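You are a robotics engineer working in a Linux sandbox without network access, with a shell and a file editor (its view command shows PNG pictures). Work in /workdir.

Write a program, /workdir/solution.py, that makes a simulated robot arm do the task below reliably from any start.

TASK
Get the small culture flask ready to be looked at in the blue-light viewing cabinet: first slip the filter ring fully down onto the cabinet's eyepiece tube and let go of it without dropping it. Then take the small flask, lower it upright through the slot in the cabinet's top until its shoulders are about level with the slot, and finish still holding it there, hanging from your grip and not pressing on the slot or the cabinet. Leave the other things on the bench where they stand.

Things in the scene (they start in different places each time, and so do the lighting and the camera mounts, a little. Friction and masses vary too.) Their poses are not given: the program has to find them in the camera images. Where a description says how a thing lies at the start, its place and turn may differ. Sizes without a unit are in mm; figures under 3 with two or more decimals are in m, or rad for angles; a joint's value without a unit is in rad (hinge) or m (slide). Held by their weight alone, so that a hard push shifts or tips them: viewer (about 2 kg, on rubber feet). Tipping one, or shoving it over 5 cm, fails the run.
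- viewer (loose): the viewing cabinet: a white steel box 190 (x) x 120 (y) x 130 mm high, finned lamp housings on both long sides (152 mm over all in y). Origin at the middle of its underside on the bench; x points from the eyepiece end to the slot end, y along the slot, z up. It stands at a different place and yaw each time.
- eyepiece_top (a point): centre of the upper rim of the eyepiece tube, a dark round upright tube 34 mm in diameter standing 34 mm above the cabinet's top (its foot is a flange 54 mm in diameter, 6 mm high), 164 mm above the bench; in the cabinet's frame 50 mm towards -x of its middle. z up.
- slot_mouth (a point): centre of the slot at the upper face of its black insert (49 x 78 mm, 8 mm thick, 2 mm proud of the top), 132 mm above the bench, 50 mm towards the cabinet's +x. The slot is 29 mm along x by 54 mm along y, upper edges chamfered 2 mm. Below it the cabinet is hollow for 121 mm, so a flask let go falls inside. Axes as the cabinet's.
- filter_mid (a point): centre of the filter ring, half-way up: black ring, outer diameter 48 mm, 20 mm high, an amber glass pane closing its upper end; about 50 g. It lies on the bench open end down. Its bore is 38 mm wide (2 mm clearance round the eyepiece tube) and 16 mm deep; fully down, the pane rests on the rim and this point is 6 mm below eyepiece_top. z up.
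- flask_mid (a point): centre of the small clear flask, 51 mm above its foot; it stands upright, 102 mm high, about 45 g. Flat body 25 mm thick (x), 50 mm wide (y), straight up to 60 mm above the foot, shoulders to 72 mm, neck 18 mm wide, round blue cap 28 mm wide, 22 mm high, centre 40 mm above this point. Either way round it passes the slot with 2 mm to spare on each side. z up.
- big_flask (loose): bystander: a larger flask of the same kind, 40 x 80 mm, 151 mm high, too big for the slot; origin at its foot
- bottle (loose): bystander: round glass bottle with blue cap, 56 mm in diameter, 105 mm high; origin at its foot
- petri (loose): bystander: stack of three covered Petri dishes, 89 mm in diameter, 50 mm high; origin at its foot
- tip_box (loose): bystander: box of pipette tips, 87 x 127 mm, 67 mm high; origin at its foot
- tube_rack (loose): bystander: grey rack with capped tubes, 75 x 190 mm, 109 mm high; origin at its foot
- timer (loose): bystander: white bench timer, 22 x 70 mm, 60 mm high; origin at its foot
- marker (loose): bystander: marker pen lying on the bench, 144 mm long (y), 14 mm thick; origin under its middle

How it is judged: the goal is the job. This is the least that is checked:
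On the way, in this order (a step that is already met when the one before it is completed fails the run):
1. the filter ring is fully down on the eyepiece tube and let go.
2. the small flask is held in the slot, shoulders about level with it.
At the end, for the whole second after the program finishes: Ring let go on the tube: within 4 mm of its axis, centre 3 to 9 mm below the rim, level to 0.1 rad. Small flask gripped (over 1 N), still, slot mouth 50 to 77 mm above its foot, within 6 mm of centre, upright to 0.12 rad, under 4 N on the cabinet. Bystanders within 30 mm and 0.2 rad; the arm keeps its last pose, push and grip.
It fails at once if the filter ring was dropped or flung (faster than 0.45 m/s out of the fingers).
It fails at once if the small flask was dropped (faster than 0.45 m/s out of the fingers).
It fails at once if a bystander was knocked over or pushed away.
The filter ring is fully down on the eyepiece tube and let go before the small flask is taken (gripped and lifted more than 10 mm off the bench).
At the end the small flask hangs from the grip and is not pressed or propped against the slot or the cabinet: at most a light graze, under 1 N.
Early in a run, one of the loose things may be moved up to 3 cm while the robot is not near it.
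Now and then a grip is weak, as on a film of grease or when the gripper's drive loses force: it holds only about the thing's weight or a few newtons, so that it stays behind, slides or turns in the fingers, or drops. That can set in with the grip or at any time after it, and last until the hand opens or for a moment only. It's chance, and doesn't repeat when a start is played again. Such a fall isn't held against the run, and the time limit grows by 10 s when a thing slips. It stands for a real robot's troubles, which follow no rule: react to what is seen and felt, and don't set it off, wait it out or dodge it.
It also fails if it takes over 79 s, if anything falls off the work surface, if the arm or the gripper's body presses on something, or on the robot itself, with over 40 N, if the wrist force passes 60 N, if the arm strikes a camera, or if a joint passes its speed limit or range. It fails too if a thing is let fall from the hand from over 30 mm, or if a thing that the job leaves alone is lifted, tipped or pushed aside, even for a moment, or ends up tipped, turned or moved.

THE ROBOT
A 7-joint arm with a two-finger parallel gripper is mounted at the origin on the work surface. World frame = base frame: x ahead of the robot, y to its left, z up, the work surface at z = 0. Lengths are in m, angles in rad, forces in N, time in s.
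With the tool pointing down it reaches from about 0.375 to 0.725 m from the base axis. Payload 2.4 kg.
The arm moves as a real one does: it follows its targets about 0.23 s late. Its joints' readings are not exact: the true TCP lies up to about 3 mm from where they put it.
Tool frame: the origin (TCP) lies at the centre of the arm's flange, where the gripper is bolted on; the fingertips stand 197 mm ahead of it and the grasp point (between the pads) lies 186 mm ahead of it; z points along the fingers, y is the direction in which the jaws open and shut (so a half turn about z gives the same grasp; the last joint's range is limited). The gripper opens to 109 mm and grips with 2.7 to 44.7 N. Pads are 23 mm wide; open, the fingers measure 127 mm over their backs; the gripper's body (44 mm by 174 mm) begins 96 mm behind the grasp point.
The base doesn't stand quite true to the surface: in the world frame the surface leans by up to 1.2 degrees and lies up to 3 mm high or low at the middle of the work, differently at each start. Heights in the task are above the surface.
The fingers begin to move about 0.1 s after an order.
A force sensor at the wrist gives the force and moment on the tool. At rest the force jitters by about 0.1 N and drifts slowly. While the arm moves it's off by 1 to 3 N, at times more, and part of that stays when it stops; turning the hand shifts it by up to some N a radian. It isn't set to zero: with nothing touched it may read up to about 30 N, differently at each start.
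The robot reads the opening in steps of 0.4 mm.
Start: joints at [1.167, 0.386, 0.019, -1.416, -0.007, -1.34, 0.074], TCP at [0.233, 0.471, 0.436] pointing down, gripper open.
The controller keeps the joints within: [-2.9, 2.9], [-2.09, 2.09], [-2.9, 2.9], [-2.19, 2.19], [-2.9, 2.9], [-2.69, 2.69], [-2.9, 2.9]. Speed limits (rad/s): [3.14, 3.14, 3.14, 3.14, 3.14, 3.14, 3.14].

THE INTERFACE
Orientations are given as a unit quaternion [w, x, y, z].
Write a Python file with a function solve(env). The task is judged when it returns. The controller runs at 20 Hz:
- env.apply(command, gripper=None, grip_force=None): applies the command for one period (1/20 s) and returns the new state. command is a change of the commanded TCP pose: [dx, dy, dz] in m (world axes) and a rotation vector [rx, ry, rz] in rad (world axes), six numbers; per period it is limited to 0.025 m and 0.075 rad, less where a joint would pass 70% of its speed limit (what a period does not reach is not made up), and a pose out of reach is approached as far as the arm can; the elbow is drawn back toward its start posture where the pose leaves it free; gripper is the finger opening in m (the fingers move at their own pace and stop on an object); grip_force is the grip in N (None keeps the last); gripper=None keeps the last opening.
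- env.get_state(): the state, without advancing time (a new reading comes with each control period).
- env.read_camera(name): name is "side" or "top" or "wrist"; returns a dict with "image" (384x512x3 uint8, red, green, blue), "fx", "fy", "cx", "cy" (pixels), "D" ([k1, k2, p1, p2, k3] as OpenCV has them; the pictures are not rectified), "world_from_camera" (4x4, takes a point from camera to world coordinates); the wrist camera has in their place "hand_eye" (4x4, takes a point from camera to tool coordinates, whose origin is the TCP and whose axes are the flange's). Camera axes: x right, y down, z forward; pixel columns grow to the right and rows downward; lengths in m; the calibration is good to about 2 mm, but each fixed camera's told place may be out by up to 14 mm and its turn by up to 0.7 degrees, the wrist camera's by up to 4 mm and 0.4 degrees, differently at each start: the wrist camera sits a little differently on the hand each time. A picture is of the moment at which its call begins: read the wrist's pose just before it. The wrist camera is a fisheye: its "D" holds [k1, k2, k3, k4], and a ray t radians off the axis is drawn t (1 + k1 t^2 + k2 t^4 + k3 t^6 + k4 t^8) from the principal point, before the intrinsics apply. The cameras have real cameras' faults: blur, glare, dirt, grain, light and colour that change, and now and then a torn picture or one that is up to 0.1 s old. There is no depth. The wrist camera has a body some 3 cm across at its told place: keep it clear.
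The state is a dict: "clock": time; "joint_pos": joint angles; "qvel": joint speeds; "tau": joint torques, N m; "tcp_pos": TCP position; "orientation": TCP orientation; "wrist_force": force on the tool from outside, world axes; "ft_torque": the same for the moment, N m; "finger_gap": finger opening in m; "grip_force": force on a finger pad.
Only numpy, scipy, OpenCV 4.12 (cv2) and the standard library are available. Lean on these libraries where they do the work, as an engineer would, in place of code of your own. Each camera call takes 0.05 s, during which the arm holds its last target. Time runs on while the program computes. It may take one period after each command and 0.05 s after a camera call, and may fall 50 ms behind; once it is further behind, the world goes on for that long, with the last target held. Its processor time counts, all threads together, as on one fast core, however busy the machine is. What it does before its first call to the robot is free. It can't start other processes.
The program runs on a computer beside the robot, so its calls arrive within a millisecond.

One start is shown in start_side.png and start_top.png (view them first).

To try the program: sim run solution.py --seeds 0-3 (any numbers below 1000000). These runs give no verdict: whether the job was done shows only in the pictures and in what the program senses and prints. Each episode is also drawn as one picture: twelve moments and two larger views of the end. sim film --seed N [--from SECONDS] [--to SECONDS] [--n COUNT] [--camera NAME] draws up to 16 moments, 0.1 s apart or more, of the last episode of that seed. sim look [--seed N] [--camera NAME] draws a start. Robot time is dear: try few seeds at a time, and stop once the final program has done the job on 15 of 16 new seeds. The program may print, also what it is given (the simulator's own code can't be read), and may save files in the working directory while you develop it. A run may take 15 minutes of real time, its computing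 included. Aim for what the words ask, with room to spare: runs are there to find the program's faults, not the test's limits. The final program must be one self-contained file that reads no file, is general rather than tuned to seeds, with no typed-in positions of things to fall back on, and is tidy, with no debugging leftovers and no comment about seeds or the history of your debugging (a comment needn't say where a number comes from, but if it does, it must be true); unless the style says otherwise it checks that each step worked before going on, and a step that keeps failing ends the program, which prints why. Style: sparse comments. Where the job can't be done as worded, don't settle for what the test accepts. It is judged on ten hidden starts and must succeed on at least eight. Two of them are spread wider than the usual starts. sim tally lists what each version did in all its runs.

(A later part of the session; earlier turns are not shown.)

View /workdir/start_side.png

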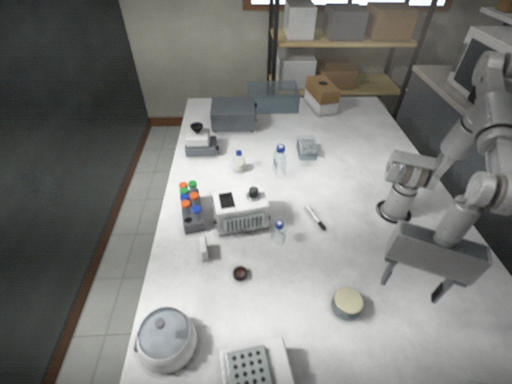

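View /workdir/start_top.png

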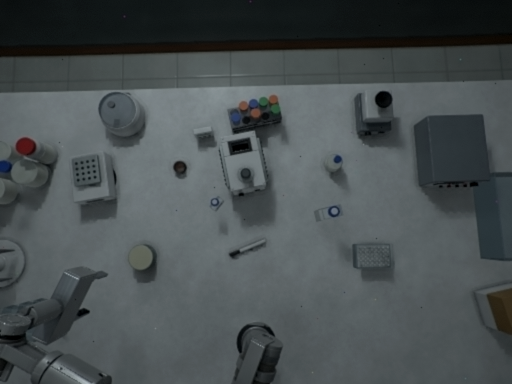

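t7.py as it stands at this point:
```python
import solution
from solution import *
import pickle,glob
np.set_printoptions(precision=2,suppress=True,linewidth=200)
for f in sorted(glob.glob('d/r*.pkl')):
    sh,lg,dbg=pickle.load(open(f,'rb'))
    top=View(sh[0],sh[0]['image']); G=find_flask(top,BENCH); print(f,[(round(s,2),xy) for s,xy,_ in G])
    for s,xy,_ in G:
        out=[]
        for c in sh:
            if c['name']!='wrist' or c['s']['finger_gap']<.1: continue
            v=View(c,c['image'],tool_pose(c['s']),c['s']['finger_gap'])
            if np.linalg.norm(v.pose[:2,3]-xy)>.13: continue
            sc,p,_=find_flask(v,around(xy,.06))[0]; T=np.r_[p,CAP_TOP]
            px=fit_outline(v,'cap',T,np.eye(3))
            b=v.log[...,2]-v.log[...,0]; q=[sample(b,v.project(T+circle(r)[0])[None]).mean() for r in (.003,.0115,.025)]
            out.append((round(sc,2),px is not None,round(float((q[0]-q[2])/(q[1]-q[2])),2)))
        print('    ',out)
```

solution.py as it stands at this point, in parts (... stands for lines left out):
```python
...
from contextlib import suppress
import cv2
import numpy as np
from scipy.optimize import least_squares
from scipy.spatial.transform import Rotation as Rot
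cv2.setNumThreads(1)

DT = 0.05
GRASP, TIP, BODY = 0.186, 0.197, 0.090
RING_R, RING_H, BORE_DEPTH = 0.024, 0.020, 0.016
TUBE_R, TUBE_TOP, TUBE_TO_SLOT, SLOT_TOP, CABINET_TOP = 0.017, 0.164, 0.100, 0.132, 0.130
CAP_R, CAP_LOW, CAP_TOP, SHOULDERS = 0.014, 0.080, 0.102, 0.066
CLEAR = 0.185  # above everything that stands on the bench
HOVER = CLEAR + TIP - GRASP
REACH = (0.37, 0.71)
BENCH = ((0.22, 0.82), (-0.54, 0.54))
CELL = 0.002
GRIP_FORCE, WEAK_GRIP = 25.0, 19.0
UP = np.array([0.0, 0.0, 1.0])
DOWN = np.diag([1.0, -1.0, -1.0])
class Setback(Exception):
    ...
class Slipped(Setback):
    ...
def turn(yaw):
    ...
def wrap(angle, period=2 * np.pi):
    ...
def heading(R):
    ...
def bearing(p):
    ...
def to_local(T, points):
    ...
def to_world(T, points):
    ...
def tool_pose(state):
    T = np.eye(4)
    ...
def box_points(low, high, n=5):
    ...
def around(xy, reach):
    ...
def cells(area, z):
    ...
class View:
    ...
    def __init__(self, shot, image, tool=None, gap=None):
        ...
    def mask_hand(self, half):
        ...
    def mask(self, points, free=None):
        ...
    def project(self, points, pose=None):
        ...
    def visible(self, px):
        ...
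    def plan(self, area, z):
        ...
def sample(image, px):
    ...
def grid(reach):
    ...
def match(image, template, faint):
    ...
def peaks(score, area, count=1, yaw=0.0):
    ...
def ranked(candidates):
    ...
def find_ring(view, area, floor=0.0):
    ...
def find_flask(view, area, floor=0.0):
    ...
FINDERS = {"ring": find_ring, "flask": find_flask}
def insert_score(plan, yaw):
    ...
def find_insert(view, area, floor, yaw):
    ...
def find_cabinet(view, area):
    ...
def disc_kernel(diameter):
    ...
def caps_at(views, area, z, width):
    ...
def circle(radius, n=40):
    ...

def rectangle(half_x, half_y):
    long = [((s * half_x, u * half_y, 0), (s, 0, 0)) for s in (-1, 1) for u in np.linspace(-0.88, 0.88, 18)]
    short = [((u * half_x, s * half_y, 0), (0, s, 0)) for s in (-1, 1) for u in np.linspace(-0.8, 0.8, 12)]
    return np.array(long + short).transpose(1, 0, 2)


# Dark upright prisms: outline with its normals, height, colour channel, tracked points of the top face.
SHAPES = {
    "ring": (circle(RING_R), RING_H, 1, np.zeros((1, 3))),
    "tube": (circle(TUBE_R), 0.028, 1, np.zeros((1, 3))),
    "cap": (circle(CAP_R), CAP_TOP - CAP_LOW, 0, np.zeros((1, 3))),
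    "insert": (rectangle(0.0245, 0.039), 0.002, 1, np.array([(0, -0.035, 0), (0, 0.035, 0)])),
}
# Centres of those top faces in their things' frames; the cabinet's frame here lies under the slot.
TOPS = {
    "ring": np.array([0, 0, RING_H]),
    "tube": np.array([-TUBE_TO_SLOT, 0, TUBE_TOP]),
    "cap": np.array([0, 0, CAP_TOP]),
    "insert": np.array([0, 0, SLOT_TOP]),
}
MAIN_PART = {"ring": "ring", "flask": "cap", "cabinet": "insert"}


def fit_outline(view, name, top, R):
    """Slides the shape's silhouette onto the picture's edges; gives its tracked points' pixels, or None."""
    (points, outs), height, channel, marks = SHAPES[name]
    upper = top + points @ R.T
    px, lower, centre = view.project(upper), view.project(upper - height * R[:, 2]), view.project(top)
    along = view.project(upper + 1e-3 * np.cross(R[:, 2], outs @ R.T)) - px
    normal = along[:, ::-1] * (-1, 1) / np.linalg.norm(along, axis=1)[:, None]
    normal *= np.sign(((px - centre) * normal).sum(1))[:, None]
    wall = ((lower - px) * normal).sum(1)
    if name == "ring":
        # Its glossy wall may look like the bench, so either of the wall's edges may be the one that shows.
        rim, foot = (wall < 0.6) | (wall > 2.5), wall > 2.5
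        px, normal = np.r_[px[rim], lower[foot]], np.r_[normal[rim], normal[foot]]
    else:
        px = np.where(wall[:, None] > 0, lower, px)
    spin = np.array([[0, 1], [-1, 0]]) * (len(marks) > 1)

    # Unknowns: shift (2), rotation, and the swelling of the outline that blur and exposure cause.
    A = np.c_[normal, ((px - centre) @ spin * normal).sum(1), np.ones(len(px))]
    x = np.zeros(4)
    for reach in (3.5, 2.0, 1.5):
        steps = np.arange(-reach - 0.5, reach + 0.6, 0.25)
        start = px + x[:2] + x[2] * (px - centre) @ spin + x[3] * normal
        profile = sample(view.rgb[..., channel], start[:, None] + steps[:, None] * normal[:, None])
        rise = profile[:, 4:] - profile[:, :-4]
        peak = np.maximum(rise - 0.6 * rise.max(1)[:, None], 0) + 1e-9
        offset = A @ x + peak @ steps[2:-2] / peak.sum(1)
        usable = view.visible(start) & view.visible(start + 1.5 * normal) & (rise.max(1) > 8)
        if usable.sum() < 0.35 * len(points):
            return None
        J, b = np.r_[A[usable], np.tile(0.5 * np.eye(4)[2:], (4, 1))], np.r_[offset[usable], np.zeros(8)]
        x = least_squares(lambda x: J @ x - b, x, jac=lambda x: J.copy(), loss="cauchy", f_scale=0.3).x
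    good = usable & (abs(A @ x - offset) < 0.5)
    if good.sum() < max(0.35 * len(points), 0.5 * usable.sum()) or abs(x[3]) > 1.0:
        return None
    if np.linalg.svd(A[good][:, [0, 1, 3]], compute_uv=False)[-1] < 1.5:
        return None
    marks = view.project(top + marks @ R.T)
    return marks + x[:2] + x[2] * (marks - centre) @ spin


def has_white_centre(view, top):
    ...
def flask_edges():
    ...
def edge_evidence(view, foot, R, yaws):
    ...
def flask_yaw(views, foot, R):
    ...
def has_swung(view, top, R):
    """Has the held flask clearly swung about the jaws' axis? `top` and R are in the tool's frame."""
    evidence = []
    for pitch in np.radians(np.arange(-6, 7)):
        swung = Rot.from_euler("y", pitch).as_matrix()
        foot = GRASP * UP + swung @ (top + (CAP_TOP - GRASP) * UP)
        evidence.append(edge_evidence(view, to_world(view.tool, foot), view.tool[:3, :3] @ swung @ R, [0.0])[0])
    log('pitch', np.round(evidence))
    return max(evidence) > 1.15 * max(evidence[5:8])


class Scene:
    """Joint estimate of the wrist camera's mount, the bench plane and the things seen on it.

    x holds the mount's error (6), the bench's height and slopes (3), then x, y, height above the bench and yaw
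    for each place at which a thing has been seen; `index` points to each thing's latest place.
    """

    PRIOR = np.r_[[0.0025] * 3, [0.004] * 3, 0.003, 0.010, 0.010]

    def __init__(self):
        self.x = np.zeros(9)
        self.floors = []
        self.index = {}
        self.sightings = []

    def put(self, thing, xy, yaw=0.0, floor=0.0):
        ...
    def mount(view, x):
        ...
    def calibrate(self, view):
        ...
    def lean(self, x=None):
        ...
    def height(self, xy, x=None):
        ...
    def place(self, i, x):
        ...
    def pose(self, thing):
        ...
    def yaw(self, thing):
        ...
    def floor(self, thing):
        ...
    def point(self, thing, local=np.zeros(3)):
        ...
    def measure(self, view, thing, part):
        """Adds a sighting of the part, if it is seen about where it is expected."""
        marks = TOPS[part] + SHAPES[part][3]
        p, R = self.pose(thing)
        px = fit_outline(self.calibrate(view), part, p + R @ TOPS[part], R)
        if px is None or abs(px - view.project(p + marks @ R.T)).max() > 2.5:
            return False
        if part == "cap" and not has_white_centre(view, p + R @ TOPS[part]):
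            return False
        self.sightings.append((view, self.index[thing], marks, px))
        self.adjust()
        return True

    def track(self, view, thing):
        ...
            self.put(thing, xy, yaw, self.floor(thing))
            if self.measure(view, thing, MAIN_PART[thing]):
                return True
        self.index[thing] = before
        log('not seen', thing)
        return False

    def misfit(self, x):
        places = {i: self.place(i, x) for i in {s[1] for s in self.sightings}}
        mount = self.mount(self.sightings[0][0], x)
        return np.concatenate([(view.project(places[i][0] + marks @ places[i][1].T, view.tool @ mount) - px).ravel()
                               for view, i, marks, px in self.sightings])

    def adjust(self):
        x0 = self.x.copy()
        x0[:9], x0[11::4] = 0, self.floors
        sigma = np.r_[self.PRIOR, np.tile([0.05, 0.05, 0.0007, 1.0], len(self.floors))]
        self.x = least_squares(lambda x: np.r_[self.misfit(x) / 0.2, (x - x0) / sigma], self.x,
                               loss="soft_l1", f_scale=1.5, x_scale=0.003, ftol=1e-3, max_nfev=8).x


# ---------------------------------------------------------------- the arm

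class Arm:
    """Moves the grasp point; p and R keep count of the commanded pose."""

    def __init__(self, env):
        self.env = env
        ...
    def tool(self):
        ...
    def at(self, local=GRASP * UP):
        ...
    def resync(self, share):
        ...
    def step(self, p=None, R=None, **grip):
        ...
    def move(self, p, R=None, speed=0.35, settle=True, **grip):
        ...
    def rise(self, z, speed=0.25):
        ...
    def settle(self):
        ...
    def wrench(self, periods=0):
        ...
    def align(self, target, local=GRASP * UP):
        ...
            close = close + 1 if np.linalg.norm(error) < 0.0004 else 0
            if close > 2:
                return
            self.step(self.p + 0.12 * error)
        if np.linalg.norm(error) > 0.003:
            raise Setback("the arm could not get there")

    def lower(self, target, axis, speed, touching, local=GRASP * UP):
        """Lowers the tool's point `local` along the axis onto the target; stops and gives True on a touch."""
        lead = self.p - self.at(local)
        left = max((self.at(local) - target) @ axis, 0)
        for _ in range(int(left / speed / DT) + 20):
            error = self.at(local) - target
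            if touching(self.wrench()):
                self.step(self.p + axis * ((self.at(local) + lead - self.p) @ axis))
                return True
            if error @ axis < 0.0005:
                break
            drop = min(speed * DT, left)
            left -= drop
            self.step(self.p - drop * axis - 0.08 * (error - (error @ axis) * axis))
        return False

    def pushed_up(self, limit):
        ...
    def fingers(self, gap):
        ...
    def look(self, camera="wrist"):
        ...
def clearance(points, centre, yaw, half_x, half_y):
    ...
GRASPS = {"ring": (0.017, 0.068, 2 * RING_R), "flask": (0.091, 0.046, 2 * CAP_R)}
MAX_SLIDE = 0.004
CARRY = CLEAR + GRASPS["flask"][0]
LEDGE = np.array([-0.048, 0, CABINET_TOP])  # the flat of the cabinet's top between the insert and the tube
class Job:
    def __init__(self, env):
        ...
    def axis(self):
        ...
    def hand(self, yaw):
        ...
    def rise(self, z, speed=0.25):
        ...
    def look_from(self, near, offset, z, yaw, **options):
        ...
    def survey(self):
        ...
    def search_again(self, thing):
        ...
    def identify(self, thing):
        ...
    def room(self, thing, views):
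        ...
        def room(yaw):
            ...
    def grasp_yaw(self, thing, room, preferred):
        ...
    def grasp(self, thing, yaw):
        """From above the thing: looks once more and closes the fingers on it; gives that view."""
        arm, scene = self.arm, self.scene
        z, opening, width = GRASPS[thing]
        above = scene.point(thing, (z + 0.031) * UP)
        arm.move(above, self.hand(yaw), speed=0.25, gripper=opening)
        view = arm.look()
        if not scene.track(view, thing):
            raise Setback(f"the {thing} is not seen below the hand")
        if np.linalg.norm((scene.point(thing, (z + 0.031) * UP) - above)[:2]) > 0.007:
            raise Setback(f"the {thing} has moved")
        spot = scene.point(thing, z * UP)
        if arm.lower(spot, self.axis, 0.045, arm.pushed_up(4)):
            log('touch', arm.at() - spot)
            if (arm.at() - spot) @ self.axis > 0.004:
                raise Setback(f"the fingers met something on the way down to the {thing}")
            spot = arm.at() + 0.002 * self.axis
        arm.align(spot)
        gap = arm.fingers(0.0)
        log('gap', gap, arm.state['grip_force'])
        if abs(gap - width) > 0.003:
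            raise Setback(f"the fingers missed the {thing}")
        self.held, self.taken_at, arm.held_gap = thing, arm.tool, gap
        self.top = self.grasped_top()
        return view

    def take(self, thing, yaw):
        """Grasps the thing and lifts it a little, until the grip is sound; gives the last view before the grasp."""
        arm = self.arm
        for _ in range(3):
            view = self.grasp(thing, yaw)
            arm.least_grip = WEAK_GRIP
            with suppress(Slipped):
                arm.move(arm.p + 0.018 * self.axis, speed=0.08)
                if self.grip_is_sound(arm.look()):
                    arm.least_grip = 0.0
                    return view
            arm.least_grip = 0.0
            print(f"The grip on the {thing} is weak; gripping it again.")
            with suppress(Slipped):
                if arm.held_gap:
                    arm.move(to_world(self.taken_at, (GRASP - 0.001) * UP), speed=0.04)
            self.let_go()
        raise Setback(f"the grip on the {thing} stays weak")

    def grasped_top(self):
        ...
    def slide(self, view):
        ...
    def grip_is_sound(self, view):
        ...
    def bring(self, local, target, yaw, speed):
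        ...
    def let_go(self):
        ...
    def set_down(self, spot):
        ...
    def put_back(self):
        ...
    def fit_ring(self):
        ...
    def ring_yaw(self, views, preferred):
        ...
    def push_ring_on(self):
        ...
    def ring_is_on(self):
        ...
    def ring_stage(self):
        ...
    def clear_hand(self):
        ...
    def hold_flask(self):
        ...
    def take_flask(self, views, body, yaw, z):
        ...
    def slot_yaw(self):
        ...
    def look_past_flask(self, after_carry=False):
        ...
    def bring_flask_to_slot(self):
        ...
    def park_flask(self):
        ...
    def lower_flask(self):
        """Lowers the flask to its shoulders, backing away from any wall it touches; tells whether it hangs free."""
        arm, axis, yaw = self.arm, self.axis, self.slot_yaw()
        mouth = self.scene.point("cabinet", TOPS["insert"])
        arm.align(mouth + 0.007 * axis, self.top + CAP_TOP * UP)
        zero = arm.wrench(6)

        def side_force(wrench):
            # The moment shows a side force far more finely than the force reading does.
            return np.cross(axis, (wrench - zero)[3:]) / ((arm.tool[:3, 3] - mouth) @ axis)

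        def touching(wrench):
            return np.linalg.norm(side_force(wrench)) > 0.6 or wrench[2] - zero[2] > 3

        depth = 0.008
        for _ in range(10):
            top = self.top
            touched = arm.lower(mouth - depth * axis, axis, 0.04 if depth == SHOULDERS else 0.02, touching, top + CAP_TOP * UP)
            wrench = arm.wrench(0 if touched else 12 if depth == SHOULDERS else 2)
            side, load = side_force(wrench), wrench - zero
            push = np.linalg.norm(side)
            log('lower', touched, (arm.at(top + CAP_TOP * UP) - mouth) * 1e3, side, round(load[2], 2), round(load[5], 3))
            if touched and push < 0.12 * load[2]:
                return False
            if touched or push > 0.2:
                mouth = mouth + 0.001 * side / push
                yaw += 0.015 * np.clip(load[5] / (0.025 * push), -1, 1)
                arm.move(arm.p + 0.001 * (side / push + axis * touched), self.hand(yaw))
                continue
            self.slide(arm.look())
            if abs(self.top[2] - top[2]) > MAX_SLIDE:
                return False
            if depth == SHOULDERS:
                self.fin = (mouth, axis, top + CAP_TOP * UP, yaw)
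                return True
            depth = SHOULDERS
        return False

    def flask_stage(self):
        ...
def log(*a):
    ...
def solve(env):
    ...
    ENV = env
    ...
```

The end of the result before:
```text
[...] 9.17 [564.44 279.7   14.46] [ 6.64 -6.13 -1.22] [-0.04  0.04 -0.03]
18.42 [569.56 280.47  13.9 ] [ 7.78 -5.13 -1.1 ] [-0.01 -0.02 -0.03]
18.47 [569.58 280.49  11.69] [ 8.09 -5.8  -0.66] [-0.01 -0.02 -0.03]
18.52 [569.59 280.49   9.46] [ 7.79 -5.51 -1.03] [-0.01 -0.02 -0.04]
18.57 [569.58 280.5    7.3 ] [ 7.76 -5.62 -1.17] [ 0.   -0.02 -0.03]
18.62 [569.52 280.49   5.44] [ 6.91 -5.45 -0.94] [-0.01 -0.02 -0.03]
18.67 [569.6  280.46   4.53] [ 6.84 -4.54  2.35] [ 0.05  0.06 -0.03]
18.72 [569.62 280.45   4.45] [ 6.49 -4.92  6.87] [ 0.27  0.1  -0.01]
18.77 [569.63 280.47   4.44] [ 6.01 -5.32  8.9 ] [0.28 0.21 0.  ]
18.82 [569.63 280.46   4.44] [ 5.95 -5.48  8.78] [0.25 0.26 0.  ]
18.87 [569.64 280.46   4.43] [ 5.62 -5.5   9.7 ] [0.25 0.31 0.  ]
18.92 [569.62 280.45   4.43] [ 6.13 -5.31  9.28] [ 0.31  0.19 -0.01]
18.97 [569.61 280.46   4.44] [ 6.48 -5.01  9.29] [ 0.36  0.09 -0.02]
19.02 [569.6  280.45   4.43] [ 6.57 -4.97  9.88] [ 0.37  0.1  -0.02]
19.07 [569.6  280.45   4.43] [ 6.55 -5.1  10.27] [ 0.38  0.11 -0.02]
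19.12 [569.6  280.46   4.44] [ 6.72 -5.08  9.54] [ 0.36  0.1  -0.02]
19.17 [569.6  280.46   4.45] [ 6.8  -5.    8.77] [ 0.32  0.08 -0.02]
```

```bash
cd /workdir; python3 - <<'E'
s=open('solution.py').read()
def rep(a,b):
    global s
    assert s.count(a)==1,(s.count(a),a); s=s.replace(a,b)
a=s.index("# Dark upright prisms"); b=s.index("# Centres of those")
s=s[:a]+'''# Upright prisms: outline with its normals, height, the colour mix in which the prism is darker than its
# surroundings, and the tracked points of its top face.
SHAPES = {
    "ring": (circle(RING_R), RING_H, (0, 1, 0), np.zeros((1, 3))),
    "tube": (circle(TUBE_R), 0.028, (0, 1, 0), np.zeros((1, 3))),
    "cap": (circle(CAP_R), CAP_TOP - CAP_LOW, (1, 0, 0), np.zeros((1, 3))),
    "disc": (circle(DISC_R), 0.0, (-1, 0, 0), np.zeros((1, 3))),
    "insert": (rectangle(0.0245, 0.039), 0.002, (0, 1, 0), np.array([(0, -0.035, 0), (0, 0.035, 0)])),
}
'''+s[b:]
rep("CLEAR = 0.185","DISC_R = 0.009  # the white centre of the flask's cap\nCLEAR = 0.185")
rep("height, channel, marks = SHAPES","height, mix, marks = SHAPES")
rep("sample(view.rgb[..., channel], start[:, None] + steps[:, None] * normal[:, None])","sample(view.rgb, start[:, None] + steps[:, None] * normal[:, None]) @ mix")
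rep("0.003, 0.010, 0.010]","0.004, 0.010, 0.010]")
rep("        self.sightings = []\n","        self.sightings = []\n        self.touches = []\n")
a=s.index("    def misfit"); b=s.index("# ---------------------------------------------------------------- the arm")
s=s[:a]+'''    def touch(self, point):
        """Adds a point at which the fingertips have touched the bench."""
        self.touches.append(point)
        self.adjust()

    def misfits(self, x):
        places = {i: self.place(i, x) for i in {s[1] for s in self.sightings}}
        mount = self.mount(self.sightings[0][0], x)
        return [(view.project(places[i][0] + marks @ places[i][1].T, view.tool @ mount) - px).ravel()
                for view, i, marks, px in self.sightings]

    def adjust(self):
        """Fits everything to the sightings and touches, dropping sightings that disagree with the rest."""
        x0 = self.x.copy()
        x0[:9], x0[11::4] = 0, self.floors
        sigma = np.r_[self.PRIOR, np.tile([0.05, 0.05, 0.0005, 1.0], len(self.floors))]

        def residuals(x):
            heights = np.array([self.height(p, x) - p[2] for p in self.touches])
            return np.r_[np.concatenate(self.misfits(x)) / 0.2, heights / 0.0004, (x - x0) / sigma]

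        while True:
            self.x = least_squares(residuals, self.x, loss="soft_l1", f_scale=1.5, x_scale=0.003, ftol=1e-3,
                                   max_nfev=10).x
            errors = [abs(m).max() for m in self.misfits(self.x)]
            if max(errors) < 0.6 or len(errors) < 4:
                return
            log('dropped', np.argmax(errors), len(errors), max(errors))
            del self.sightings[np.argmax(errors)]


'''+s[b:]
a=s.index("        spot = scene.point(thing, z * UP)\n"); b=s.index("        gap = arm.fingers(0.0)")
s=s[:a]+'''        if thing == "ring":
            self.feel_bench()
        elif arm.lower(scene.point(thing, z * UP), self.axis, 0.045, arm.pushed_up(4)):
            raise Setback("the fingers met something on the way down to the flask")
        arm.align(scene.point(thing, z * UP))
'''+s[b:]
rep('''    def take(self, thing''','''    def feel_bench(self):
        """Touches the bench on either side of the ring, since pictures give its height only roughly."""
        arm, axis, tips = self.arm, self.axis, TIP * UP
        foot, touching = self.scene.point("ring"), arm.pushed_up(3)
        if not arm.lower(foot + 0.013 * axis, axis, 0.05, touching, tips, 0.005):
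            if not arm.lower(foot - 0.012 * axis, axis, 0.018, touching, tips):
                raise Setback("the fingers did not reach the bench beside the ring")
        touched = arm.at(tips)
        log('bench', (touched - foot) * 1e3)
        if (touched - foot) @ axis > 0.015:
            raise Setback("the fingers met something on the way down to the ring")
        arm.move(arm.p + 0.006 * axis, settle=False)
        self.scene.touch(touched)

    def take(self, thing''')
rep("def lower(self, target, axis, speed, touching, local=GRASP * UP):","def lower(self, target, axis, speed, touching, local=GRASP * UP, within=0.0005):")
rep("if error @ axis < 0.0005:","if error @ axis < within:")
open('solution.py','w').write(s)
E
cat > t9.py <<'E'
import solution
from solution import *
import pickle,glob
np.set_printoptions(precision=1,suppress=True,linewidth=250)
for f in sorted(glob.glob('d/r*.pkl')):
    sh,lg,dbg=pickle.load(open(f,'rb'))
    if dbg is None: continue
    vd=dbg[0][-1]; mount=np.linalg.inv(vd['tool'])@vd['pose']
    W=[View(c,c['image'],tool_pose(c['s']),c['s']['finger_gap']) for c in sh if c['name']=='wrist' and .02<c['s']['finger_gap']<.03]
    for part,r in (('cap',0),('disc',.009),('disc',.0095),('disc',.0078)):
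        if r: SHAPES['disc']=(circle(r),)+SHAPES['disc'][1:]
        out=[]
        for v in W:
            v.pose=v.tool@mount; first=np.array([0,0,.1746])
            px=fit_outline(v,part,to_world(v.tool,first),v.tool[:3,:3]@DOWN)
            out.append('   None    ' if px is None else '%5.1f %5.1f'%tuple((least_squares(lambda yz:v.project(to_world(v.tool,np.r_[0,yz]))-px[0],first[1:]).x-first[1:])*1e3))
        print(f[2:8],part,'%.4f'%r,'|'.join(out))
E
python3 t9.py
```

```text
r2.pkl cap 0.0000   0.1   0.0| -0.3  -0.1| -0.2   0.1| -0.1   0.0
r2.pkl disc 0.0090  -0.3  -0.8| -0.2  -1.1| -0.2  -1.1| -0.2  -1.2
r2.pkl disc 0.0095  -0.3  -0.8| -0.2  -1.2| -0.2  -1.2| -0.2  -1.2
r2.pkl disc 0.0078  -0.3  -0.7| -0.2  -1.1| -0.2  -1.0| -0.2  -1.1
r3025. cap 0.0000  -0.2   0.5| -0.3   0.5|  0.2  -0.1| -0.2   0.4
r3025. disc 0.0090   0.2  -1.2|  0.2  -1.2|  0.2  -1.2|  0.2  -1.2
r3025. disc 0.0095   0.2  -1.3|  0.2  -1.3|  0.2  -1.3|  0.2  -1.3
r3025. disc 0.0078   0.2  -1.2|  0.2  -1.2|  0.2  -1.1|  0.2  -1.1
r3472. cap 0.0000  -0.2   0.6| -0.3   0.9| -0.1   0.5| -0.1   0.6|   None    
r3472. disc 0.0090  -0.6   0.3| -0.6   0.8| -0.4   0.8| -0.5   0.8| -0.5   0.7
r3472. disc 0.0095  -0.6   0.2| -0.6   0.8| -0.5   0.8| -0.5   0.8| -0.5   0.7
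r3472. disc 0.0078  -0.5   0.4| -0.5   0.9| -0.4   0.9| -0.4   0.9| -0.4   0.8
r441.p cap 0.0000  -0.3   0.0| -0.4  -0.2| -0.3  -0.1|   None    | -0.3   0.6| -0.2   0.4| -0.3   0.7
r441.p disc 0.0090  -0.3  -1.0| -0.2  -1.5| -0.2  -1.5| -0.2  -0.9| -0.2  -0.9| -0.2  -0.9| -0.2  -1.0
r441.p disc 0.0095  -0.3  -1.1| -0.2  -1.5| -0.2  -1.5| -0.2  -1.0| -0.2  -1.0| -0.2  -1.0| -0.2  -1.0
r441.p disc 0.0078  -0.3  -0.9| -0.2  -1.4| -0.1  -1.4| -0.2  -0.8| -0.2  -0.8| -0.2  -0.8| -0.2  -0.9
r4734. cap 0.0000  -0.6   1.5| -0.5   1.8| -0.5   1.4| -0.6   1.5| -0.7   1.4
r4734. disc 0.0090  -0.5   0.8| -0.5   0.7| -0.5   0.7| -0.5   0.7| -0.5   0.7
r4734. disc 0.0095  -0.5   0.7| -0.5   0.7| -0.5   0.7| -0.5   0.6| -0.5   0.6
r4734. disc 0.0078  -0.5   0.9| -0.4   0.8| -0.5   0.8| -0.5   0.8| -0.4   0.8
r4749. cap 0.0000   0.0   0.8| -0.1   1.0|   None    | -0.3   4.2|   None    |  0.2   0.7|  0.2   0.8| -0.0   0.9
r4749. disc 0.0090  -0.0  -1.1| -0.1  -1.0| -0.2   2.2| -0.2   2.3| -0.0  -0.9| -0.0  -0.9| -0.0  -0.9| -0.0  -0.8
r4749. disc 0.0095  -0.0  -1.1| -0.1  -1.1| -0.2   2.2| -0.2   2.3| -0.0  -0.9| -0.1  -0.9| -0.0  -0.9| -0.0  -0.9
r4749. disc 0.0078  -0.1  -1.0| -0.1  -1.0| -0.2   2.3| -0.2   2.4| -0.1  -0.8| -0.1  -0.8| -0.0  -0.8| -0.0  -0.8
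r6501. cap 0.0000  -0.3   0.8| -0.1   1.0| -0.2   0.9| -0.2   0.8| -0.2   0.8
r6501. disc 0.0090  -0.1  -0.3| -0.0  -0.1| -0.1  -0.2| -0.0  -0.2| -0.0  -0.3
r6501. disc 0.0095  -0.1  -0.4| -0.1  -0.1| -0.1  -0.2| -0.0  -0.2| -0.1  -0.4
r6501. disc 0.0078  -0.0  -0.3| -0.0  -0.0| -0.0  -0.1|  0.0  -0.1| -0.0  -0.2
r6733. cap 0.0000  -0.1  -0.1| -0.3  -0.2| -0.2  -0.4| -0.3  -0.2| -0.5  -0.4
r6733. disc 0.0090   0.1  -1.3| -0.1  -0.9| -0.1  -0.8| -0.2  -0.8| -0.2  -0.9
r6733. disc 0.0095   0.1  -1.3| -0.1  -0.9| -0.1  -0.8| -0.2  -0.8| -0.2  -0.9
r6733. disc 0.0078   0.1  -1.2| -0.0  -0.8| -0.1  -0.7| -0.1  -0.7| -0.1  -0.8
r6961. cap 0.0000  -0.2  -0.2| -0.1  -0.2| -0.2  -0.2| -0.1  -0.3
r6961. disc 0.0090  -0.2  -0.8| -0.2  -1.4| -0.2  -1.5| -0.2  -1.6
r6961. disc 0.0095  -0.3  -0.9| -0.2  -1.5| -0.2  -1.5| -0.2  -1.6
r6961. disc 0.0078  -0.2  -0.7| -0.1  -1.4| -0.1  -1.4| -0.1  -1.5
r7197. cap 0.0000  -0.1   0.1| -0.0   0.1| -0.2  -0.2|   None    |   None    | -0.1   1.1| -0.3   1.6
r7197. disc 0.0090   0.2  -1.2|  0.2  -1.3|  0.3  -1.4|  0.0  -0.1| -0.0   0.0| -0.0   0.1| -0.0   0.0
r7197. disc 0.0095   0.2  -1.3|  0.2  -1.3|  0.3  -1.4| -0.0  -0.2| -0.0   0.0| -0.0   0.0| -0.0  -0.0
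r7197. disc 0.0078   0.2  -1.1|  0.2  -1.2|  0.3  -1.3|  0.0  -0.0|  0.0   0.1| -0.0   0.2|  0.0   0.1
r8074. cap 0.0000  -0.6  -0.0| -0.3   0.2| -0.4  -1.5| -0.5  -0.4| -0.6  -0.0
r8074. disc 0.0090  -0.7  -1.5| -0.6  -1.6| -0.6  -1.6| -0.6  -1.6| -0.6  -1.6
r8074. disc 0.0095  -0.7  -1.5| -0.6  -1.6| -0.6  -1.6| -0.6  -1.6| -0.6  -1.6
r8074. disc 0.0078  -0.7  -1.4| -0.5  -1.5| -0.5  -1.5| -0.5  -1.5| -0.5  -1.5
r8674. cap 0.0000  -0.3  -0.1| -0.3   0.4| -0.3   0.3| -0.1   0.4
r8674. disc 0.0090  -0.0  -1.0| -0.3  -0.9| -0.3  -0.9| -0.2  -1.0
r8674. disc 0.0095  -0.0  -1.0| -0.3  -0.9| -0.3  -0.9| -0.3  -1.0
r8674. disc 0.0078   0.0  -0.9| -0.3  -0.8| -0.2  -0.8| -0.2  -0.9
```

```bash
cd /workdir; python3 - <<'E'
s=open('solution.py').read()
def rep(a,b):
    global s
    assert s.count(a)==1,(s.count(a),a); s=s.replace(a,b)
rep('''    "cap": (circle(CAP_R), CAP_TOP - CAP_LOW, (1, 0, 0), np.zeros((1, 3))),\n''','')
rep('"cap": np.array([0, 0, CAP_TOP])','"disc": np.array([0, 0, CAP_TOP])')
rep('"flask": "cap"','"flask": "disc"')
rep('if part == "cap" and','if part == "disc" and')
rep("DISC_R = 0.009 ","DISC_R = 0.0085 ")
a=s.index("        depth = 0.008\n"); b=s.index("            self.slide(arm.look())\n            if abs")
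s=s[:a]+'''        depth, centre = 0.008, mouth
        offsets = [self.hand(yaw) @ (0.0025 * x, 0.0025 * y, 0) for x, y in ((0, 1), (0, -1), (1, 0), (-1, 0))]
        for _ in range(12):
            top = self.top
            foot = top + CAP_TOP * UP
            touched = arm.lower(mouth - depth * axis, axis, 0.04 if depth == SHOULDERS else 0.017, touching, foot)
            wrench = arm.wrench(0 if touched else 12 if depth == SHOULDERS else 2)
            side, load = side_force(wrench), wrench - zero
            push = np.linalg.norm(side)
            log('lower', touched, (arm.at(foot) - mouth) * 1e3, side, round(load[2], 2), round(load[5], 3))
            if touched and push < 0.25 * load[2]:
                if not offsets:
                    return False
                if depth < SHOULDERS:
                    mouth = centre + offsets.pop()
                    arm.move(arm.p + 0.004 * axis, settle=False)
                    arm.align(mouth + 0.004 * axis, foot)
                continue
            if touched or push > 0.2:
                mouth = mouth + 0.001 * side / push
                yaw += 0.015 * np.clip(load[5] / (0.025 * push), -1, 1)
                arm.move(arm.p + 0.001 * (side / push + axis * touched), self.hand(yaw))
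                continue
'''+s[b:]
open('solution.py','w').write(s)
s=open('t7.py').read()
s=s.replace("'cap'","'disc'").replace("if c['name']!='wrist' or c['s']['finger_gap']<.1","if c['name']!='wrist' or c['s']['finger_gap']<.04").replace("G=find_flask(top,BENCH)","G=peaks(sum(0*x for x in [0])+match(top.plan(BENCH,.1)[0][...,2]-top.plan(BENCH,.1)[0][...,0],np.hypot(*grid(.024))<.015,.03),BENCH,5)").replace("print('    ',out)","print('    ',out) if out else 0").replace("print(f,[(round(s,2),xy) for s,xy,_ in G])","print(f)")
open('t7.py','w').write(s)
E
python3 t7.py
```

```text
d/r0.pkl
     [(0.58, False, 1.14), (0.57, False, 1.15)]
     [(0.52, False, 1.13), (0.53, False, 1.15)]
d/r1.pkl
     [(0.33, False, 1.75)]
d/r2.pkl
     [(0.81, True, 0.19), (0.82, True, 0.17), (0.71, True, 0.04), (0.67, True, 0.1), (0.67, True, 0.06), (0.71, True, 0.08), (0.67, True, 0.1), (0.63, True, 0.07), (0.55, True, 0.03)]
     [(0.36, False, 1.11), (0.3, False, 0.45), (0.27, False, 0.74), (0.21, False, 1.62)]
     [(0.28, False, 0.61), (0.31, False, 1.52), (0.28, True, 0.2), (0.26, False, 0.88), (0.51, False, 1.4), (0.36, False, 2.03), (0.46, False, 1.55)]
d/r3025.pkl
     [(0.83, True, 0.24), (0.86, True, 0.21), (0.8, True, 0.03), (0.82, True, 0.06), (0.69, True, 0.15), (0.66, False, 1.45), (0.77, True, 0.11)]
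     [(0.86, True, 0.22), (0.84, True, 0.21), (0.61, True, 0.03), (0.68, True, 0.06), (0.69, True, 0.05), (0.71, True, 0.06), (0.67, True, 0.06)]
     [(0.39, False, 0.96), (0.42, False, 0.87), (0.29, False, 1.38)]
d/r3472.pkl
     [(0.76, True, 0.34), (0.72, True, 0.39), (0.81, True, 0.34), (0.88, True, 0.28), (0.84, True, 0.31), (0.79, True, 0.41), (0.7, True, 0.41), (0.74, True, 0.41), (0.58, True, 0.23)]
d/r441.pkl
     [(0.81, True, 0.25), (0.86, True, 0.27), (0.74, True, 0.19), (0.64, True, 0.19), (0.74, True, 0.25), (0.69, True, 0.18), (0.66, True, 0.17)]
     [(0.35, False, 0.8), (0.27, False, 1.18), (0.24, False, 1.18), (0.43, False, 1.46), (0.37, False, 2.18)]
d/r4734.pkl
     [(0.65, False, 1.69), (0.65, False, 1.62), (0.64, False, 1.65)]
     [(0.66, True, 0.39), (0.71, True, 0.44), (0.83, True, 0.31), (0.79, True, 0.3), (0.53, True, -0.01), (0.64, True, 0.2), (0.7, True, 0.14), (0.72, True, 0.1), (0.69, True, 0.16)]
     [(0.25, False, 1.28), (0.24, False, 1.46), (0.21, False, 1.47)]
     [(0.28, False, 1.43), (0.37, False, 1.88)]
d/r4749.pkl
     [(0.65, False, 1.7)]
     [(0.85, True, 0.21), (0.86, True, 0.16), (0.66, True, 0.07), (0.77, True, 0.06), (0.69, True, 0.09), (0.74, True, 0.07), (0.71, True, 0.07)]
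d/r6501.pkl
     [(0.68, False, 1.45)]
     [(0.64, True, 0.32), (0.83, True, 0.13), (0.85, True, 0.13), (0.66, True, 0.02), (0.75, True, 0.04), (0.64, True, -0.0), (0.74, True, 0.02), (0.68, True, 0.06)]
     [(0.38, False, 0.96), (0.29, False, 1.05)]
     [(0.4, False, 1.64)]
d/r6733.pkl
     [(0.64, False, 1.6), (0.64, False, 1.61)]
     [(0.85, True, 0.31), (0.88, True, 0.3), (0.68, True, 0.17), (0.72, True, 0.17), (0.74, True, 0.21), (0.69, True, 0.24), (0.75, True, 0.2)]
     [(0.47, False, 1.31), (0.5, False, 1.44)]
     [(0.33, True, 1.7), (0.33, False, 0.99), (0.31, False, 1.08), (0.25, False, 0.91), (0.39, False, 1.05), (0.31, False, 0.78), (0.26, False, 0.92)]
d/r6961.pkl
     [(0.82, True, 0.14), (0.85, True, 0.14), (0.68, True, 0.16), (0.7, True, 0.07), (0.66, True, 0.05), (0.73, True, -0.01), (0.63, True, -0.01)]
d/r7197.pkl
     [(0.8, True, 0.25), (0.78, True, 0.28), (0.74, True, 0.15), (0.72, True, 0.15), (0.69, True, 0.13), (0.65, True, 0.15), (0.7, True, 0.13), (0.22, False, 0.89), (0.3, False, 0.84)]
     [(0.48, False, 1.31)]
     [(0.31, False, 1.46), (0.41, False, 0.65), (0.48, False, 1.07), (0.45, False, 1.07), (0.49, False, 0.7), (0.45, False, 1.06), (0.45, False, 1.29), (0.4, False, 0.63), (0.4, False, 0.64)]
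d/r8074.pkl
     [(0.67, False, 1.52), (0.61, False, 1.69), (0.66, False, 1.51), (0.67, False, 1.29), (0.68, False, 1.3), (0.67, False, 1.59), (0.61, False, 1.59), (0.67, False, 1.49), (0.68, False, 1.3), (0.67, False, 1.29)]
     [(0.56, False, 1.18)]
     [(0.81, True, 0.21), (0.76, True, 0.35), (0.66, True, 0.06), (0.6, True, 0.15), (0.67, True, 0.21), (0.69, True, 0.12), (0.63, True, 0.18)]
     [(0.24, True, 1.62), (0.2, False, 2.25), (0.27, False, 1.08), (0.28, False, 1.4), (0.21, False, 1.65), (0.25, False, 2.03), (0.33, False, 6.28), (0.24, True, 1.83)]
     [(0.14, False, 1.24), (0.14, False, 1.8), (0.15, False, 1.69)]
d/r8674.pkl
     [(0.53, False, 1.01)]
     [(0.57, False, 1.12)]
     [(0.86, True, 0.17), (0.87, True, 0.18), (0.79, True, 0.07), (0.66, True, 0.04), (0.7, True, 0.05), (0.76, True, 0.03), (0.66, True, 0.06)]
     [(0.38, False, 0.7), (0.31, False, 5.95), (0.33, False, 0.74)]
```

```bash
cd /workdir; sim run dev.py --seeds 102,200-206 | grep -v "search\|not seen cab\|pitch\|first body\| body \|drawn"
```

```text
seed 102: ran (49.68 s, 0.93 s of it while the program computed)
  peaks (forces smoothed over 0.04 s; joint_speed as a share of its limit): {'wrist_N': 18.24, 'joint_speed': 0.46}
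  printed:
    4.5 room 0.078 -0.17 -0.17
    6.3 room 0.074 -0.17 -0.17
    7.9 dropped 0 4 0.834807853642701
    9.1 bench [0.011 0.173 6.172]
    11.4 gap 0.046948 24.99741099885796
    12.5 grip 0 [  0.394  -0.    182.244] [0.    0.205 0.489] 25.0
    16.1 grip False [  0.021  -0.    182.234] [0.373 0.205 0.499] 25.0
    17.5 grip 0 [  0.003  -0.    182.236] [ 0.    -0.242  1.005] 25.0
    20.9 ring depth True [ 0.246 -0.123 17.437]
    23.1 on tube 0.78 [4. 0.] [-2.558 -0.961 -4.761 -0.904 -0.055  3.43   1.371 -0.846 10.705]
    26.8 room 0.032 -0.6 -0.6
    37.1 gap 0.027548 24.999617636203766
    38.2 grip 0 [ -0.562   0.    175.397] [ 0.    -0.11  -0.043] 25.0
    41.0 grip 0 [ -0.562   0.    175.397] [ 0.    -0.042 -0.149] 25.0
    43.0 grip 0 [ -0.571   0.    175.199] [ 0.    -0.047 -0.161] 25.0
    45.3 lower False [-0.003  0.071 -7.743] [-0.013 -0.008 -0.   ] 0.12 -0.003
    45.5 grip 0 [ -0.576   0.    174.858] [ 0.    -0.046 -0.191] 25.0
    47.9 lower False [ -0.002   0.72  -66.143] [-0.005 -0.013 -0.   ] 0.23 -0.002
    48.1 grip 0 [ -0.576   0.    174.858] [ 0.    -0.006 -0.274] 25.0
    48.1 done
    REC 4734
seed 200: ran (56.61 s, 0.91 s of it while the program computed)
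  peaks (forces smoothed over 0.04 s; joint_speed as a share of its limit): {'wrist_N': 14.38, 'joint_speed': 0.45}
  printed:
    5.5 room 0.03 -0.7 -0.17
    7.2 room 0.031 -0.7 -0.7
    10.2 bench [ 0.081 -0.139  5.801]
    12.5 gap 0.047724 25.00160254659022
    13.6 grip 0 [  0.552  -0.    182.076] [ 0.     0.038 -0.919] 25.0
    16.8 grip 0 [  0.598  -0.    182.107] [ 0.     0.16  -0.978] 25.0
    18.2 grip 0 [  0.669  -0.    182.111] [ 0.     0.398 -0.514] 25.0
    20.7 ring depth True [ 0.168  0.17  16.114]
    23.0 on tube 0.69 [0. 2.] [-0.642 -0.857 -3.652 -6.738 -2.789  5.54   3.585  6.367 -9.56 ]
    27.4 room 0.137 -0.35 -0.35
    37.8 gap 0.027548 14.346321076154709
    The grip on the flask is weak; gripping it again.
    42.9 gap 0.027548 24.999698102474213
    44.1 grip 0 [ -0.296   0.    175.462] [0.    0.04  0.328] 25.0
    48.0 grip 0 [ -0.296   0.    175.462] [ 0.    -0.03   0.047] 25.0
    49.9 grip 0 [ -0.302   0.    175.515] [0.    0.012 0.042] 25.0
    52.2 lower False [ 0.019 -0.651 -7.788] [ 0.003 -0.002  0.   ] -0.03 0.01
    52.4 grip 0 [ -0.306   0.    175.623] [0.    0.028 0.019] 25.0
    54.8 lower False [  0.362  -0.068 -66.16 ] [-0.019 -0.014 -0.   ] -0.03 0.004
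    55.0 grip 0 [ -0.306   0.    175.623] [ 0.     0.018 -0.068] 25.0
    55.0 done
    REC 9453
seed 201: ran (56.06 s, 1.31 s of it while the program computed)
  peaks (forces smoothed over 0.04 s; joint_speed as a share of its limit): {'wrist_N': 15.58, 'joint_speed': 0.47}
  printed:
    4.5 room 0.029 0.92 0.0
    5.7 room 0.03 0.92 0.92
    8.8 bench [-0.    -0.003  3.777]
    11.1 gap 0.047336 25.000230757499367
    12.3 grip 0 [  0.313   0.    183.022] [ 0.    -1.149 -0.002] 25.0
    15.6 grip 0 [  0.242   0.    182.997] [ 0.    -0.002 -2.19 ] 25.0
    16.9 grip 0 [  0.289   0.    182.996] [ 0.     0.154 -2.291] 25.0
    20.2 ring depth True [ 0.184 -0.016 16.016]
    22.7 on tube 0.85 [2. 0.] [-0.205  0.314 -2.984  4.975  0.131 -1.753  1.805  4.124  4.504]
    27.0 room 0.326 -0.43 -0.43
    36.8 gap 0.027548 11.861148029565811
    The grip on the flask is weak; gripping it again.
    41.9 gap 0.027548 24.998262226581573
    43.1 grip 0 [ -0.561  -0.    175.327] [ 0.     0.439 -1.329] 25.0
    47.1 grip 0 [ -0.561  -0.    175.327] [ 0.     0.532 -1.408] 25.0
    49.1 grip 0 [ -0.56   -0.    175.138] [ 0.     0.52  -1.397] 25.0
    51.6 lower False [-0.004  0.059 -7.719] [0.013 0.012 0.   ] -0.24 -0.002
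    51.8 grip 0 [ -0.561  -0.    174.974] [ 0.     0.547 -1.38 ] 25.0
    54.2 lower False [  0.476   0.637 -66.125] [-0.001 -0.028 -0.   ] -0.12 0.0
    54.4 grip 0 [ -0.561  -0.    174.974] [ 0.     0.519 -1.354] 25.0
    54.4 done
    REC 2601
seed 202: ran (50.92 s, 0.72 s of it while the program computed)
  peaks (forces smoothed over 0.04 s; joint_speed as a share of its limit): {'wrist_N': 9.71, 'joint_speed': 0.46}
  printed:
    4.6 room 0.049 0.17 0.17
    6.2 room 0.05 0.17 0.17
    9.4 bench [ 0.113 -0.022  2.47 ]
    11.7 gap 0.047724 24.99423290125378
    12.8 grip 0 [  0.779  -0.    182.014] [ 0.    -0.278 -0.215] 25.0
    16.0 grip 0 [  0.671  -0.    181.989] [ 0.    -0.148 -0.847] 25.0
    17.4 grip 0 [  0.691  -0.    181.993] [ 0.    -0.289 -0.413] 25.0
    20.6 ring depth True [ 0.251  0.022 14.869]
    22.8 on tube 0.78 [0. 0.] [ 2.498  0.328 -2.493 -0.37   1.029  1.766 -0.217 -1.376  6.575]
    26.6 room 0.094 -1.27 -1.27
    37.2 gap 0.027548 24.999050796031952
    38.4 grip 0 [ -0.404   0.    175.404] [ 0.    -0.001 -0.067] 25.0
    42.2 grip 0 [ -0.404   0.    175.404] [ 0.    -0.342  0.449] 25.0
    44.2 grip 0 [ -0.394   0.    175.347] [ 0.    -0.302  0.427] 25.0
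    46.6 lower False [-0.195 -0.029 -7.71 ] [ 0.019 -0.006 -0.   ] 0.09 -0.003
    46.8 grip 0 [ -0.397   0.    175.258] [ 0.    -0.337  0.52 ] 25.0
    49.2 lower False [ -0.346   0.263 -66.208] [ 0.001 -0.007 -0.   ] -0.09 -0.004
    49.4 grip 0 [ -0.397   0.    175.258] [ 0.    -0.377  0.468] 25.0
    49.4 done
    REC 5087
seed 203: ran (53.28 s, 0.98 s of it while the program computed)
  peaks (forces smoothed over 0.04 s; joint_speed as a share of its limit): {'wrist_N': 26.36, 'joint_speed': 0.51}
  printed:
    5.4 room 0.169 -0.17 -0.17
    6.5 room 0.17 -0.17 -0.17
    9.6 bench [-0.024  0.051  4.484]
    11.9 gap 0.04656 24.99937468324788
    13.0 grip 0 [  0.246   0.    182.913] [ 0.    -0.043 -1.418] 25.0
    16.3 grip 0 [  0.299   0.    182.912] [ 0.     0.016 -1.438] 25.0
    17.7 grip 0 [  0.375   0.    182.928] [ 0.    -0.211 -0.732] 25.0
    20.9 ring depth True [-0.177  0.629 12.641]
    23.1 on tube 0.75 [2. 0.] [ 1.207 -1.969 -2.11  -0.91  -0.671  1.608  2.702 -2.521 -7.066]
    26.9 room 0.028 -0.74 -0.74
    36.5 gap 0.027548 24.970041763444897
    37.6 grip 0 [  0.207  -0.    174.596] [ 0.     0.433 -0.197] 25.0
    41.3 grip 0 [  0.207  -0.    174.596] [ 0.     0.336 -0.695] 25.0
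    43.3 grip 0 [  0.218  -0.    174.438] [ 0.     0.309 -0.648] 25.0
    45.2 lower True [0.126 0.728 0.682] [-0.013  0.485 -0.006] 5.27 0.005
    48.2 lower False [ 0.04   0.285 -8.597] [ 0.253 -0.07   0.001] 0.16 0.005
    49.1 lower False [-0.058  0.411 -7.675] [ 0.021 -0.007  0.   ] -0.11 -0.002
    49.2 grip 0 [  0.216  -0.    174.547] [ 0.     0.305 -0.669] 25.0
    51.5 lower False [ -0.093  -1.535 -67.062] [ 0.016 -0.033  0.   ] 0.15 -0.001
    51.7 grip 0 [  0.216  -0.    174.547] [ 0.     0.308 -0.761] 25.0
    51.7 done
    REC 6808
seed 204: ran (63.03 s, 1.18 s of it while the program computed)
  peaks (forces smoothed over 0.04 s; joint_speed as a share of its limit): {'wrist_N': 22.31, 'joint_speed': 0.46}
  printed:
    4.7 room 0.027 -0.83 -0.17
    7.1 room 0.027 -0.83 -0.83
    10.2 bench [ 0.057 -0.116  6.023]
    12.5 gap 0.04656 24.989427409454947
    13.6 grip 0 [  0.237  -0.    182.237] [ 0.     0.412 -0.123] 25.0
    16.7 grip 0 [  0.355  -0.    182.251] [ 0.     0.464 -0.116] 25.0
    18.1 grip 0 [  0.408  -0.    182.252] [0.    0.056 0.848] 25.0
    21.5 ring depth True [ 0.046 -0.006 17.443]
    23.8 on tube 0.89 [0. 0.] [-0.53   0.271 -3.695 -1.273  1.305  6.149  4.945  5.592  3.174]
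    27.3 room 0.064 -1.11 -1.11
    37.0 gap 0.027548 25.000331103801727
    The grip on the flask is weak; gripping it again.
    42.7 gap 0.027548 24.998560845851898
    43.9 grip 0 [  0.177  -0.    174.823] [ 0.    -0.228  0.352] 25.0
    47.2 grip 0 [  0.177  -0.    174.823] [ 0.    -0.325  4.289] 25.0
    The flask is not held soundly; gripping it again.
    53.0 gap 0.027548 24.999886751174927
    54.2 grip 0 [  0.054  -0.    174.973] [ 0.    -0.245 -0.197] 25.0
    55.5 grip 0 [  0.054  -0.    174.973] [ 0.    -0.264 -0.196] 25.0
    58.7 lower False [-0.113  0.143 -7.815] [-0.048 -0.062 -0.001] 0.17 -0.001
    58.8 grip 0 [ -0.005  -0.    174.892] [ 0.    -0.243 -0.175] 8.7
    61.3 lower False [  0.561   0.178 -66.163] [ 0.017 -0.075 -0.   ] 0.15 0.006
    61.4 grip 0 [ -0.005  -0.    174.892] [ 0.    -0.262 -0.266] 8.7
    61.4 done
    REC 9179
seed 205: ran (49.46 s, 0.71 s of it while the program computed)
  peaks (forces smoothed over 0.04 s; joint_speed as a share of its limit): {'wrist_N': 24.93, 'joint_speed': 0.51}
  printed:
    4.0 room 0.173 -0.17 -0.17
    5.8 room 0.173 -0.17 -0.17
    9.0 bench [0.058 0.04  3.981]
    11.3 gap 0.047336 25.00120776294807
    12.4 grip 0 [  0.56   -0.    182.637] [ 0.    -1.375  0.319] 25.0
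    15.6 grip 0 [  0.625  -0.    182.673] [ 0.    -1.389  0.851] 25.0
    17.2 grip 0 [  0.674  -0.    182.683] [ 0.    -1.159  0.979] 25.0
    20.4 ring depth True [-0.095  0.042 17.942]
    22.9 on tube 0.91 [0. 0.] [-2.432 -0.455 -2.723 -2.115 -2.076  0.186  3.086 10.578  0.205]
    26.4 room 0.062 -0.69 -0.69
    36.0 gap 0.027548 25.001086592674255
    37.2 grip 0 [  0.406  -0.    174.584] [ 0.    -0.566 -0.137] 25.0
    40.4 grip 0 [  0.406  -0.    174.584] [ 0.    -0.372  0.201] 25.0
    42.3 grip 0 [  0.417  -0.    174.686] [ 0.    -0.343  0.163] 25.0
    45.2 lower False [-0.056 -0.002 -8.694] [-0.007 -0.006 -0.   ] -0.33 0.001
    45.3 grip 0 [  0.417  -0.    174.587] [ 0.    -0.335  0.123] 25.0
    47.8 lower False [  0.328  -0.049 -66.073] [0.019 0.003 0.   ] -0.12 -0.007
    47.9 grip 0 [  0.417  -0.    174.587] [ 0.    -0.334  0.049] 25.0
    47.9 done
    REC 3905
seed 206: ran (52.18 s, 0.93 s of it while the program computed)
  peaks (forces smoothed over 0.04 s; joint_speed as a share of its limit): {'wrist_N': 22.38, 'joint_speed': 0.48}
  printed:
    5.2 room 0.061 -0.17 -0.17
    6.3 room 0.061 -0.17 -0.17
    9.7 bench [-0.039  0.012 -1.257]
    12.0 gap 0.047336 25.00020268024855
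    13.1 grip 0 [  0.523   0.    182.91 ] [ 0.     0.149 -0.018] 25.0
    16.0 grip 0 [  0.518   0.    182.91 ] [ 0.     0.436 -0.608] 25.0
    17.4 grip 0 [  0.538  -0.    182.906] [0.    0.125 0.311] 25.0
    20.5 ring depth True [ 0.14   0.017 13.704]
    22.7 on tube 0.68 [ 2. -0.] [-0.598 -0.772  0.676 -1.549 -2.004  5.899 -1.49   0.042 -1.822]
    26.4 room 0.122 -1.82 -1.82
    37.1 gap 0.027548 24.93560402363073
    38.2 grip 0 [  0.051  -0.    174.421] [0.    0.258 0.235] 24.9
    42.5 grip 0 [  0.051  -0.    174.421] [ 0.     0.197 -0.287] 24.9
    44.5 grip 0 [  0.051  -0.    174.481] [ 0.     0.218 -0.326] 24.9
    46.9 lower False [-0.256 -0.069 -7.993] [-0.08  -0.398 -0.   ] 0.02 0.001
    47.8 lower False [ 0.078  0.425 -8.051] [-0.008 -0.009  0.   ] -0.02 -0.007
    47.9 grip 0 [  0.052  -0.    174.457] [ 0.     0.21  -0.271] 24.9
    50.4 lower False [ -0.244   0.043 -65.992] [-0.05  -0.024  0.   ] -0.17 -0.011
    50.6 grip 0 [  0.052  -0.    174.457] [ 0.     0.174 -0.329] 24.9
    50.6 done
    REC 2806
8 run
```

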